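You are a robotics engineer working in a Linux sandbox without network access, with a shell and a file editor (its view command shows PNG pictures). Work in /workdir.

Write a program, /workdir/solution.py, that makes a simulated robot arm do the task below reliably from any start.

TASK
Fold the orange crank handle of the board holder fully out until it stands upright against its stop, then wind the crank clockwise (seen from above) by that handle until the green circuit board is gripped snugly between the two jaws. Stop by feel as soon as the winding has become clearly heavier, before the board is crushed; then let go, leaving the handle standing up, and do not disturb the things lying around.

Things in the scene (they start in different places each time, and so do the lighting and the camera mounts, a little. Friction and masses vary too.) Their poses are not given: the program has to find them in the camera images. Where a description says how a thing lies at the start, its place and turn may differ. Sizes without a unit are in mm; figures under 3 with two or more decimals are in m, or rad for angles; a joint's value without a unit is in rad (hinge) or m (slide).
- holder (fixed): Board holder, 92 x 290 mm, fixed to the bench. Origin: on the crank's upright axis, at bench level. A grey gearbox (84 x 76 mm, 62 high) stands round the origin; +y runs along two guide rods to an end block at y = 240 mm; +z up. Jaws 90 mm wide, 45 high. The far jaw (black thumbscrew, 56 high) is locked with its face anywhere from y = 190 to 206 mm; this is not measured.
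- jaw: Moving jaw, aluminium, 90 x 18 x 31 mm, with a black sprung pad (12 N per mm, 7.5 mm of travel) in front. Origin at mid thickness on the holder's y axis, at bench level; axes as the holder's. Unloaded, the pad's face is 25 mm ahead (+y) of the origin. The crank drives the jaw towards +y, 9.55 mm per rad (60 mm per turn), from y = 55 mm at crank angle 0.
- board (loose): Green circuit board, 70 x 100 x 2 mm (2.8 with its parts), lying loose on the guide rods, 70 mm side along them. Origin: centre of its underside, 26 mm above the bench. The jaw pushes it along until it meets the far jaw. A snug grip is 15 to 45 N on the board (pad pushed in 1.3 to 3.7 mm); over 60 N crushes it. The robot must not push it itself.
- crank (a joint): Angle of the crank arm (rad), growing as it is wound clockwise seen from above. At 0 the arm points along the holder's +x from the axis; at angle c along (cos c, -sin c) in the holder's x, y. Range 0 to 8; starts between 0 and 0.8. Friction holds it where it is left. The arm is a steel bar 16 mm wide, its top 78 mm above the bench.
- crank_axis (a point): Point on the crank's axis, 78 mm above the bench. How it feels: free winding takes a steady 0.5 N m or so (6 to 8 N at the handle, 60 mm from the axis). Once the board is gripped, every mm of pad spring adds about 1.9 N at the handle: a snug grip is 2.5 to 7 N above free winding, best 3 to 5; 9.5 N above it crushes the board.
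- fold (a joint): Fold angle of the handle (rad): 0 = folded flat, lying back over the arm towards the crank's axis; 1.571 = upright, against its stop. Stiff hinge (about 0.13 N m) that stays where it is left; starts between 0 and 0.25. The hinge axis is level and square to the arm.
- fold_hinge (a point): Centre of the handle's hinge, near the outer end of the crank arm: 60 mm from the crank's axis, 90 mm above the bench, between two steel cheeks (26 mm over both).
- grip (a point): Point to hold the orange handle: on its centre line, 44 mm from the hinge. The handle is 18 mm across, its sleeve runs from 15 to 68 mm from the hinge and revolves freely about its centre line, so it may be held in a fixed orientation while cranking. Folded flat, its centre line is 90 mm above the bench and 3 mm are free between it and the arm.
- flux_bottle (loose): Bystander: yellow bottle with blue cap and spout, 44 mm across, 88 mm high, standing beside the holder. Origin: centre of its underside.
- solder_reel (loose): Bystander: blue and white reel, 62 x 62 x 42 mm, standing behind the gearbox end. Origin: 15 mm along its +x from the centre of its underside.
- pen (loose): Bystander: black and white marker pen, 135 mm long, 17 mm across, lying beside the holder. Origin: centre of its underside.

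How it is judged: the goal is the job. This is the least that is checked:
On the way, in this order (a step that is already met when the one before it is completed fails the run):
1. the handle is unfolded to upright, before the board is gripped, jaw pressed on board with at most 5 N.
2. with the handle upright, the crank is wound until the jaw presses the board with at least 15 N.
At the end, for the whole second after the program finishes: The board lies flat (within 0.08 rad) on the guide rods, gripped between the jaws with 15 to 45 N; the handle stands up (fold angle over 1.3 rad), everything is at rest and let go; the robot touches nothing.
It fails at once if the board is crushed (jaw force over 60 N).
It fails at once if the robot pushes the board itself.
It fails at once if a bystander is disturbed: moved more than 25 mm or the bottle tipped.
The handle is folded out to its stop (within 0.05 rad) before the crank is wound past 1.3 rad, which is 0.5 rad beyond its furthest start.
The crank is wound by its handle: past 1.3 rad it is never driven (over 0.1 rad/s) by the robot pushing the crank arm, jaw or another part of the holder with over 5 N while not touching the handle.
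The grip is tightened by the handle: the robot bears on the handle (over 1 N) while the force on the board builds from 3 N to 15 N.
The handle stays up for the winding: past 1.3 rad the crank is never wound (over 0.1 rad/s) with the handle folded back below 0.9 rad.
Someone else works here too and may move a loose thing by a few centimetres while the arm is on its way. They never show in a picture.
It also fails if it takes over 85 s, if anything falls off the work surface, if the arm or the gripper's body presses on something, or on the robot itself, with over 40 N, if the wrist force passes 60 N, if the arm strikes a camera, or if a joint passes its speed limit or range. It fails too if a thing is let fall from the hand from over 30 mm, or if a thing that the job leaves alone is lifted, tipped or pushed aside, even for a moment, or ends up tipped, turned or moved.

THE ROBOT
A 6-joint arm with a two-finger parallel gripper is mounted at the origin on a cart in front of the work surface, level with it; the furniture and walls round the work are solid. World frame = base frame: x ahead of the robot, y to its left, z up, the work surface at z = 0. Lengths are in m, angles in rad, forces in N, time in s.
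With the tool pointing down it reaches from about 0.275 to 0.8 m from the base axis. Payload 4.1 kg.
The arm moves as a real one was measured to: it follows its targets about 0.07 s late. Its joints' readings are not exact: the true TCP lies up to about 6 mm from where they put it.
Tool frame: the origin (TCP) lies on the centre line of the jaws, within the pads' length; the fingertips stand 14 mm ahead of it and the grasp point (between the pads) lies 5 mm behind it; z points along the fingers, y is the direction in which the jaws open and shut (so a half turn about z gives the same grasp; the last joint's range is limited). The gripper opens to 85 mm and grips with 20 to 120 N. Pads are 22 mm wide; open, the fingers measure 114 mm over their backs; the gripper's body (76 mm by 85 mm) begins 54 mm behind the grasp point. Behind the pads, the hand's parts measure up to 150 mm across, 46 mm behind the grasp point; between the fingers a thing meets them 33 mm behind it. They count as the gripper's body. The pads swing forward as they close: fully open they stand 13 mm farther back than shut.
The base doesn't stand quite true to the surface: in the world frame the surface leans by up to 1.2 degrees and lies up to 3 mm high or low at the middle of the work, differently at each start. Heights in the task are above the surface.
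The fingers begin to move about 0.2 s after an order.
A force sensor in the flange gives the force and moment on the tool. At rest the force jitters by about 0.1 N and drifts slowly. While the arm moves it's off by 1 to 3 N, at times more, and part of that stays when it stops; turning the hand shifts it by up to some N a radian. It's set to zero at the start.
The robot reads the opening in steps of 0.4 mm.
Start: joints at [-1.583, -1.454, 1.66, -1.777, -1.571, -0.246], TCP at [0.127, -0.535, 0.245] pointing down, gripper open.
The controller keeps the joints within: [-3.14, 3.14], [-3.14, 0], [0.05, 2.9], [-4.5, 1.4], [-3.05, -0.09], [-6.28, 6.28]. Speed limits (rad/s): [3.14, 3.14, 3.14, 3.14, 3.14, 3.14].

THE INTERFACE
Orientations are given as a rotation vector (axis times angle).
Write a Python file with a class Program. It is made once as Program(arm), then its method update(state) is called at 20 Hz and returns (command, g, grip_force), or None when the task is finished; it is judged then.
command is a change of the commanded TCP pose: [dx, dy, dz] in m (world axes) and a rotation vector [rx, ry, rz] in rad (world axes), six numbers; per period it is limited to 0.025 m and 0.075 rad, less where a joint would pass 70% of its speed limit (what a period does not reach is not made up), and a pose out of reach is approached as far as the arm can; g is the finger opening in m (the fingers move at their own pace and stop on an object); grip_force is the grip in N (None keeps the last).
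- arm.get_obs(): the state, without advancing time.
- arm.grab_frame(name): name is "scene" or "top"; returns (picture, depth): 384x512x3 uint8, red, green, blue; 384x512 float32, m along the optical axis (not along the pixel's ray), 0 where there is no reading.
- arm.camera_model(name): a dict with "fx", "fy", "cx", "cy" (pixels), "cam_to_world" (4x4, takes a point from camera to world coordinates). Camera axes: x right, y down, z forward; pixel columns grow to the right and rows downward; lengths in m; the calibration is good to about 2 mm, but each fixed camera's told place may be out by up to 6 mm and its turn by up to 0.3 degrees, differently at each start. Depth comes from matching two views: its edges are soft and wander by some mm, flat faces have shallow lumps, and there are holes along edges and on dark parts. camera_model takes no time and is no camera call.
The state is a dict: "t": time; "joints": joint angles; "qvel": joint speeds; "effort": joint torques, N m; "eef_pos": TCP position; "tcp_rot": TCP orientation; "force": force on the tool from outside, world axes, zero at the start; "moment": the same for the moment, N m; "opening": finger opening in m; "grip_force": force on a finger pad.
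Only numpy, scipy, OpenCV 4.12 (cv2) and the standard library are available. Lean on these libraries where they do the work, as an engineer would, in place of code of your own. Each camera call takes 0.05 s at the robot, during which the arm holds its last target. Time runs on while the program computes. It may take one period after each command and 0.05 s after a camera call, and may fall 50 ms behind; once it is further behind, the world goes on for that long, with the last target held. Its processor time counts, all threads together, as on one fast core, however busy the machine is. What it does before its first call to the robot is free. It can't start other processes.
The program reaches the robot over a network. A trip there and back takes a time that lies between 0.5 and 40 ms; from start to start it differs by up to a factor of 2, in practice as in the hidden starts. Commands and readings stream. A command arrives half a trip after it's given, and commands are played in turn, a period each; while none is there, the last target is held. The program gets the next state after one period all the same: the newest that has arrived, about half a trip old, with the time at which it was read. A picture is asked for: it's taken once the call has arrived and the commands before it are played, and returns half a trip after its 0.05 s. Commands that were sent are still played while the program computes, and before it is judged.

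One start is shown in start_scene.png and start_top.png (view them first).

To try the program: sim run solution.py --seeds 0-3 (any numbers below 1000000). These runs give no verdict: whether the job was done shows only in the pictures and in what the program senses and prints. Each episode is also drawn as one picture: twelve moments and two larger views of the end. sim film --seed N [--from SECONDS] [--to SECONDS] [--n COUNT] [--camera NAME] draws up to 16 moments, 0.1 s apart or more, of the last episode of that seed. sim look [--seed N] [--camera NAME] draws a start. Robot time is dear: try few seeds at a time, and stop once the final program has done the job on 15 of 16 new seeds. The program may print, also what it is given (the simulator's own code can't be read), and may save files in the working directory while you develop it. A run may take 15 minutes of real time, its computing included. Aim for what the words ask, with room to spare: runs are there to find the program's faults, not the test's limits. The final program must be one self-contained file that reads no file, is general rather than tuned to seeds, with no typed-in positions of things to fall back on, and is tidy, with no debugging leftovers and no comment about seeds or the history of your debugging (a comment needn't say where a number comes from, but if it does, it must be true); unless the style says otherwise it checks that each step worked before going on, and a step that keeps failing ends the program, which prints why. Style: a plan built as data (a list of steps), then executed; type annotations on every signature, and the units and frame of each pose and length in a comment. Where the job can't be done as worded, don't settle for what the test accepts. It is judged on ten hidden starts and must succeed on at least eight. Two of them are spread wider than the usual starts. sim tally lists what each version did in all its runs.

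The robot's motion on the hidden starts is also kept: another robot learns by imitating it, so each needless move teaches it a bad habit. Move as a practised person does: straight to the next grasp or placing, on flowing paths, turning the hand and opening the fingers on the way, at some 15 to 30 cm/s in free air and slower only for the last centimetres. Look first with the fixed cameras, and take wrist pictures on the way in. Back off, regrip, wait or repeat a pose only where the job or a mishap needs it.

View /workdir/start_scene.png

View /workdir/start_top.png

```bash
cd /workdir; ls -la; sim --help; sim run --help; sim look --help; sim film --help; nproc; python3 -V; python3 -c "import matplotlib"
```

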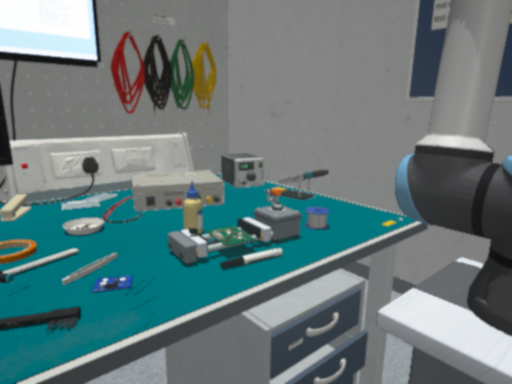

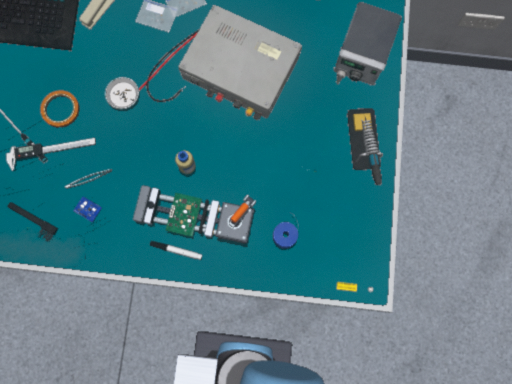

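```text
total 492
drwxr-xr-x  3 agent agent   4096 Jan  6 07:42 .
drwxr-xr-x 23 root  root    4096 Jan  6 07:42 ..
drwxr-xr-x  2 agent agent   4096 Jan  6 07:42 pics
-rw-r--r--  1 agent agent 206435 Jan  1  1970 start_scene.png
-rw-r--r--  1 agent agent 281966 Jan  1  1970 start_top.png
usage: sim [-h] {run,look,film,tally} ...

positional arguments:
  {run,look,film,tally}

options:
  -h, --help            show this help message and exit
usage: sim run [-h] [--seeds SEEDS] [--film] program

positional arguments:
  program

options:
  -h, --help     show this help message and exit
  --seeds SEEDS
  --film
usage: sim look [-h] [--seed SEED] [--camera CAMERA]

options:
  -h, --help       show this help message and exit
  --seed SEED
  --camera CAMERA
usage: sim film [-h] [--seed SEED] [--from START] [--to STOP] [--n N]
                [--camera CAMERA]

options:
  -h, --help       show this help message and exit
  --seed SEED
  --from START
  --to STOP
  --n N
  --camera CAMERA
4
Python 3.13.15
Traceback (most recent call last):
  File "<string>", line 1, in <module>
    import matplotlib
ModuleNotFoundError: No module named 'matplotlib'
```

```bash
cd /workdir; mkdir -p data; cat > probe.py <<'E'
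import numpy as np, pickle, os, time
class Program:
    def __init__(s, arm):
        s.arm=arm
    def update(s, st):
        d={'st':st}
        for n in ('top','scene'):
            d[n]=[s.arm.grab_frame(n) for _ in range(3)]
            d[n+'_m']=s.arm.camera_model(n)
        k=len(os.listdir('/workdir/data'))
        pickle.dump(d,open(f'/workdir/data/p{time.time():.3f}.pkl','wb'))
        print(st, d['top_m'], d['scene_m'])
        return None
E
sim run probe.py --seeds 0-7; ls data pics
```

```text
seed 0: ran (1.78 s)
  peaks (forces smoothed over 0.04 s; joint_speed as a share of its limit): {'wrist_N': 0.03, 'joint_speed': 0.0}
  printed:
    {'t': 0.0, 'joints': array([-1.583112, -1.4535  ,  1.66002 , -1.777296, -1.5708  , -0.246132]), 'qvel': array([ 0.00193909, -0.00081336, -0.00342341, -0.00200396, -0.00246365,
           -0.00040421]), 'effort': array([-1.37010818e-01, -2.75665888e+01, -2.27690492e+01, -2.57103975e+00,
           -9.52253258e-03,  8.42896571e-03]), 'eef_pos': array([ 0.12741985, -0.5350114 ,  0.24529605]), 'tcp_rot': array([-2.46538053e+00,  1.94715590e+00,  2.40512593e-05]), 'force': array([0., 0., 0.]), 'moment': array([-4.61706673e-05, -6.49636040e-04,  3.92971597e-04]), 'grip_force': 0.0, 'opening': 0.0852} {'fx': 538.9805501908471, 'fy': 538.9805501908471, 'cx': 249.24866886340277, 'cy': 187.77083494122394, 'cam_to_world': array([[ 2.56780734e-03, -9.80578608e-01,  1.96109660e-01,
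             3.16531217e-01],
           [-9.99959386e-01, -8.23655102e-04,  8.97479746e-03,
             2.36870753e-02],
           [-8.63896768e-03, -1.96124741e-01, -9.80540899e-01,
             1.37874626e+00],
           [ 0.00000000e+00,  0.00000000e+00,  0.00000000e+00,
             1.00000000e+00]])} {'fx': 355.4638745090499, 'fy': 355.4638745090499, 'cx': 260.4821280263932, 'cy': 191.53591396282025, 'cam_to_world': array([[-0.68649113, -0.15390358,  0.71066421, -0.11737746],
           [-0.72632848,  0.19124843, -0.66020525,  0.61513783],
           [-0.03430546, -0.9694007 , -0.24307491,  0.31020121],
           [ 0.        ,  0.        ,  0.        ,  1.        ]])}
seed 1: ran (1.84 s)
  peaks (forces smoothed over 0.04 s; joint_speed as a share of its limit): {'wrist_N': 0.03, 'joint_speed': 0.0}
  printed:
    {'t': 0.0, 'joints': array([-1.5831  , -1.453488,  1.660008, -1.777308, -1.5708  , -0.246096]), 'qvel': array([-0.00080435,  0.00049161, -0.00287534,  0.00025223,  0.00390585,
            0.0032217 ]), 'effort': array([ 5.20232378e-01, -2.80780194e+01, -2.26849292e+01, -2.54768427e+00,
            4.00473600e-02,  1.97634651e-02]), 'eef_pos': array([ 0.12742617, -0.53501805,  0.24529666]), 'tcp_rot': array([-2.46536463e+00,  1.94719138e+00,  1.25515844e-05]), 'force': array([0., 0., 0.]), 'moment': array([0.00752965, 0.00501948, 0.00283726]), 'grip_force': 0.0, 'opening': 0.0852} {'fx': 538.9805501908471, 'fy': 538.9805501908471, 'cx': 249.24866886340277, 'cy': 187.77083494122394, 'cam_to_world': array([[-0.01896477, -0.98757141,  0.15602256,  0.33857197],
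           [-0.99980815,  0.01796769, -0.00779852,  0.02984741],
           [ 0.00489823, -0.15614053, -0.98772271,  1.37516246],
           [ 0.        ,  0.        ,  0.        ,  1.        ]])} {'fx': 355.4638745090499, 'fy': 355.4638745090499, 'cx': 260.4821280263932, 'cy': 191.53591396282025, 'cam_to_world': array([[-0.66040137, -0.19419583,  0.7253675 , -0.09620683],
           [-0.75088223,  0.16206512, -0.64024274,  0.63727403],
           [ 0.0067757 , -0.96748275, -0.25284622,  0.31348299],
           [ 0.        ,  0.        ,  0.        ,  1.        ]])}
seed 2: ran (1.84 s)
  peaks (forces smoothed over 0.04 s; joint_speed as a share of its limit): {'wrist_N': 0.03, 'joint_speed': 0.0}
  printed:
    {'t': 0.0, 'joints': array([-1.583076, -1.453488,  1.660008, -1.777296, -1.570812, -0.246084]), 'qvel': array([-0.00115874, -0.00157807,  0.00206585,  0.00147598,  0.00217981,
           -0.00279935]), 'effort': array([-2.89748081e-01, -2.75023936e+01, -2.27850827e+01, -2.57589541e+00,
           -1.38233221e-02, -1.52760981e-02]), 'eef_pos': array([ 0.12743594, -0.53501184,  0.24529546]), 'tcp_rot': array([-2.46537460e+00,  1.94717523e+00,  3.89868228e-05]), 'force': array([0., 0., 0.]), 'moment': array([-0.00011559,  0.00109389,  0.0008249 ]), 'grip_force': 0.0, 'opening': 0.0852} {'fx': 538.9805501908471, 'fy': 538.9805501908471, 'cx': 249.24866886340277, 'cy': 187.77083494122394, 'cam_to_world': array([[-0.02889371, -0.98036278,  0.1950743 ,  0.29717728],
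           [-0.99933309,  0.03269026,  0.01627007,  0.00139983],
           [-0.0223276 , -0.1944741 , -0.98065351,  1.39859624],
           [ 0.        ,  0.        ,  0.        ,  1.        ]])} {'fx': 355.4638745090499, 'fy': 355.4638745090499, 'cx': 260.4821280263932, 'cy': 191.53591396282025, 'cam_to_world': array([[-0.67062245, -0.18139238,  0.71927904, -0.12324478],
           [-0.74172349,  0.17779212, -0.64671186,  0.61392866],
           [-0.01057354, -0.96720565, -0.25377437,  0.31449364],
           [ 0.        ,  0.        ,  0.        ,  1.        ]])}
seed 3: ran (1.83 s)
  peaks (forces smoothed over 0.04 s; joint_speed as a share of its limit): {'wrist_N': 0.04, 'joint_speed': 0.0}
  printed:
    {'t': 0.0, 'joints': array([-1.583088, -1.4535  ,  1.659996, -1.777296, -1.570776, -0.246096]), 'qvel': array([-1.66817153e-03,  1.69858435e-03,  6.67618781e-05,  3.13914401e-03,
           -7.45620617e-04, -1.70187343e-03]), 'effort': array([-6.39140220e-01, -2.78395211e+01, -2.27423793e+01, -2.53914481e+00,
           -3.04837356e-02, -3.13487411e-03]), 'eef_pos': array([ 0.12743882, -0.53501657,  0.24530766]), 'tcp_rot': array([-2.46537228e+00,  1.94717340e+00, -2.88181697e-05]), 'force': array([0., 0., 0.]), 'moment': array([-0.00592768,  0.00092844,  0.00451882]), 'grip_force': 0.0, 'opening': 0.0852} {'fx': 538.9805501908471, 'fy': 538.9805501908471, 'cx': 249.24866886340277, 'cy': 187.77083494122394, 'cam_to_world': array([[-0.01215083, -0.97996091,  0.19881896,  0.28972662],
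           [-0.99986576,  0.01409328,  0.00835766,  0.01238074],
           [-0.01099219, -0.19869072, -0.9800006 ,  1.38760955],
           [ 0.        ,  0.        ,  0.        ,  1.        ]])} {'fx': 355.4638745090499, 'fy': 355.4638745090499, 'cx': 260.4821280263932, 'cy': 191.53591396282025, 'cam_to_world': array([[-0.65921041, -0.17246669,  0.73191316, -0.11867838],
           [-0.75193373,  0.14328436, -0.64347902,  0.62816367],
           [ 0.00610699, -0.97453827, -0.22413806,  0.301147  ],
           [ 0.        ,  0.        ,  0.        ,  1.        ]])}
seed 4: ran (1.84 s)
  peaks (forces smoothed over 0.04 s; joint_speed as a share of its limit): {'wrist_N': 0.02, 'joint_speed': 0.0}
  printed:
    {'t': 0.0, 'joints': array([-1.5831  , -1.453488,  1.660008, -1.777284, -1.5708  , -0.246096]), 'qvel': array([-0.00037023,  0.00077359, -0.00056002, -0.0024808 , -0.001433  ,
            0.00044544]), 'effort': array([ 4.14831510e-01, -2.82070353e+01, -2.26885565e+01, -2.53912112e+00,
           -8.49269088e-03, -1.16648506e-02]), 'eef_pos': array([ 0.12742625, -0.53501182,  0.24529426]), 'tcp_rot': array([-2.46534971e+00,  1.94717959e+00,  3.55519099e-05]), 'force': array([0., 0., 0.]), 'moment': array([ 0.00105152, -0.0019667 ,  0.00920319]), 'grip_force': 0.0, 'opening': 0.0852} {'fx': 538.9805501908471, 'fy': 538.9805501908471, 'cx': 249.24866886340277, 'cy': 187.77083494122394, 'cam_to_world': array([[-7.47634980e-02, -9.79589823e-01,  1.86585631e-01,
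             3.34121329e-01],
           [-9.97200461e-01,  7.36847476e-02, -1.27199815e-02,
             3.13857451e-02],
           [-1.28815074e-03, -1.87014268e-01, -9.82356353e-01,
             1.37372666e+00],
           [ 0.00000000e+00,  0.00000000e+00,  0.00000000e+00,
             1.00000000e+00]])} {'fx': 355.4638745090499, 'fy': 355.4638745090499, 'cx': 260.4821280263932, 'cy': 191.53591396282025, 'cam_to_world': array([[-0.67334753, -0.20904365,  0.70915714, -0.10221723],
           [-0.7391004 ,  0.16663029, -0.6526599 ,  0.641904  ],
           [ 0.01826735, -0.96360526, -0.26670434,  0.33360841],
           [ 0.        ,  0.        ,  0.        ,  1.        ]])}
seed 5: ran (1.84 s)
  peaks (forces smoothed over 0.04 s; joint_speed as a share of its limit): {'wrist_N': 0.02, 'joint_speed': 0.0}
  printed:
    {'t': 0.0, 'joints': array([-1.583088, -1.453512,  1.660008, -1.77732 , -1.570788, -0.24612 ]), 'qvel': array([ 0.00136002,  0.00376213, -0.00101718, -0.00418047,  0.00179568,
           -0.00015519]), 'effort': array([-2.34161086e-01, -2.74293876e+01, -2.28288555e+01, -2.56272835e+00,
           -3.20606485e-02,  9.84748224e-03]), 'eef_pos': array([ 0.12743569, -0.53501769,  0.24531066]), 'tcp_rot': array([ 2.46538988e+00, -1.94713926e+00,  3.68837313e-05]), 'force': array([0., 0., 0.]), 'moment': array([-0.00885706, -0.00311513, -0.00075563]), 'grip_force': 0.0, 'opening': 0.0852} {'fx': 538.9805501908471, 'fy': 538.9805501908471, 'cx': 249.24866886340277, 'cy': 187.77083494122394, 'cam_to_world': array([[-0.0375743 , -0.97844646,  0.20305342,  0.2929609 ],
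           [-0.99908363,  0.04095027,  0.01244884,  0.00271668],
           [-0.02049561, -0.20239959, -0.97908852,  1.39712644],
           [ 0.        ,  0.        ,  0.        ,  1.        ]])} {'fx': 355.4638745090499, 'fy': 355.4638745090499, 'cx': 260.4821280263932, 'cy': 191.53591396282025, 'cam_to_world': array([[-0.66059186, -0.14821327,  0.73596958, -0.11046827],
           [-0.75035053,  0.16213044, -0.64084928,  0.64094343],
           [-0.0243407 , -0.97557498, -0.21831395,  0.31200301],
           [ 0.        ,  0.        ,  0.        ,  1.        ]])}
seed 6: ran (1.84 s)
  peaks (forces smoothed over 0.04 s; joint_speed as a share of its limit): {'wrist_N': 0.02, 'joint_speed': 0.0}
  printed:
    {'t': 0.0, 'joints': array([-1.583112, -1.453512,  1.660008, -1.777308, -1.570812, -0.246084]), 'qvel': array([-0.00177599,  0.00318   ,  0.00070394, -0.00203911, -0.00098292,
            0.00095586]), 'effort': array([ 3.66950797e-01, -2.79366169e+01, -2.27249402e+01, -2.53034384e+00,
            3.51198361e-02,  9.48706000e-03]), 'eef_pos': array([ 0.12741666, -0.53501756,  0.24530946]), 'tcp_rot': array([ 2.46532743e+00, -1.94721004e+00, -4.48582879e-06]), 'force': array([0., 0., 0.]), 'moment': array([ 0.0010955 , -0.00592729,  0.00408708]), 'grip_force': 0.0, 'opening': 0.0852} {'fx': 538.9805501908471, 'fy': 538.9805501908471, 'cx': 249.24866886340277, 'cy': 187.77083494122394, 'cam_to_world': array([[ 0.0235085 , -0.98450569,  0.17376967,  0.32020638],
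           [-0.99971441, -0.02240362,  0.00831731,  0.00313434],
           [-0.00429537, -0.17391557, -0.9847512 ,  1.40486247],
           [ 0.        ,  0.        ,  0.        ,  1.        ]])} {'fx': 355.4638745090499, 'fy': 355.4638745090499, 'cx': 260.4821280263932, 'cy': 191.53591396282025, 'cam_to_world': array([[-0.67857588, -0.17415567,  0.71358572, -0.0949893 ],
           [-0.73438103,  0.18044112, -0.654313  ,  0.64526426],
           [-0.01480789, -0.96804484, -0.25033961,  0.33999042],
           [ 0.        ,  0.        ,  0.        ,  1.        ]])}
seed 7: ran (1.77 s)
  peaks (forces smoothed over 0.04 s; joint_speed as a share of its limit): {'wrist_N': 0.02, 'joint_speed': 0.0}
  printed:
    {'t': 0.0, 'joints': array([-1.583112, -1.453488,  1.659996, -1.77732 , -1.5708  , -0.246108]), 'qvel': array([-0.00097985,  0.00017737,  0.00040503,  0.00093407,  0.00362671,
           -0.00238235]), 'effort': array([ -0.49716596, -27.40067445, -22.8154703 ,  -2.53080686,
            -0.03950912,  -0.02950085]), 'eef_pos': array([ 0.12741966, -0.53502676,  0.24530366]), 'tcp_rot': array([ 2.46535655e+00, -1.94718499e+00,  1.04486456e-05]), 'force': array([0., 0., 0.]), 'moment': array([ 0.00698486, -0.00243463, -0.00644915]), 'grip_force': 0.0, 'opening': 0.0852} {'fx': 538.9805501908471, 'fy': 538.9805501908471, 'cx': 249.24866886340277, 'cy': 187.77083494122394, 'cam_to_world': array([[-0.01567094, -0.98176772,  0.1894375 ,  0.30433137],
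           [-0.99984232,  0.01380409, -0.01117022,  0.01505595],
           [ 0.00835154, -0.18958268, -0.98182924,  1.36722491],
           [ 0.        ,  0.        ,  0.        ,  1.        ]])} {'fx': 355.4638745090499, 'fy': 355.4638745090499, 'cx': 260.4821280263932, 'cy': 191.53591396282025, 'cam_to_world': array([[-0.66345296, -0.1347569 ,  0.73598285, -0.13423089],
           [-0.74757237,  0.16024157, -0.64456046,  0.62034112],
           [-0.03107608, -0.97783599, -0.20705328,  0.302265  ],
           [ 0.        ,  0.        ,  0.        ,  1.        ]])}
8 run
data:
p1799221527.444.pkl
p1799221527.573.pkl
p1799221527.590.pkl
p1799221527.604.pkl
p1799221534.618.pkl
p1799221534.628.pkl
p1799221534.812.pkl
p1799221535.449.pkl

pics:
```

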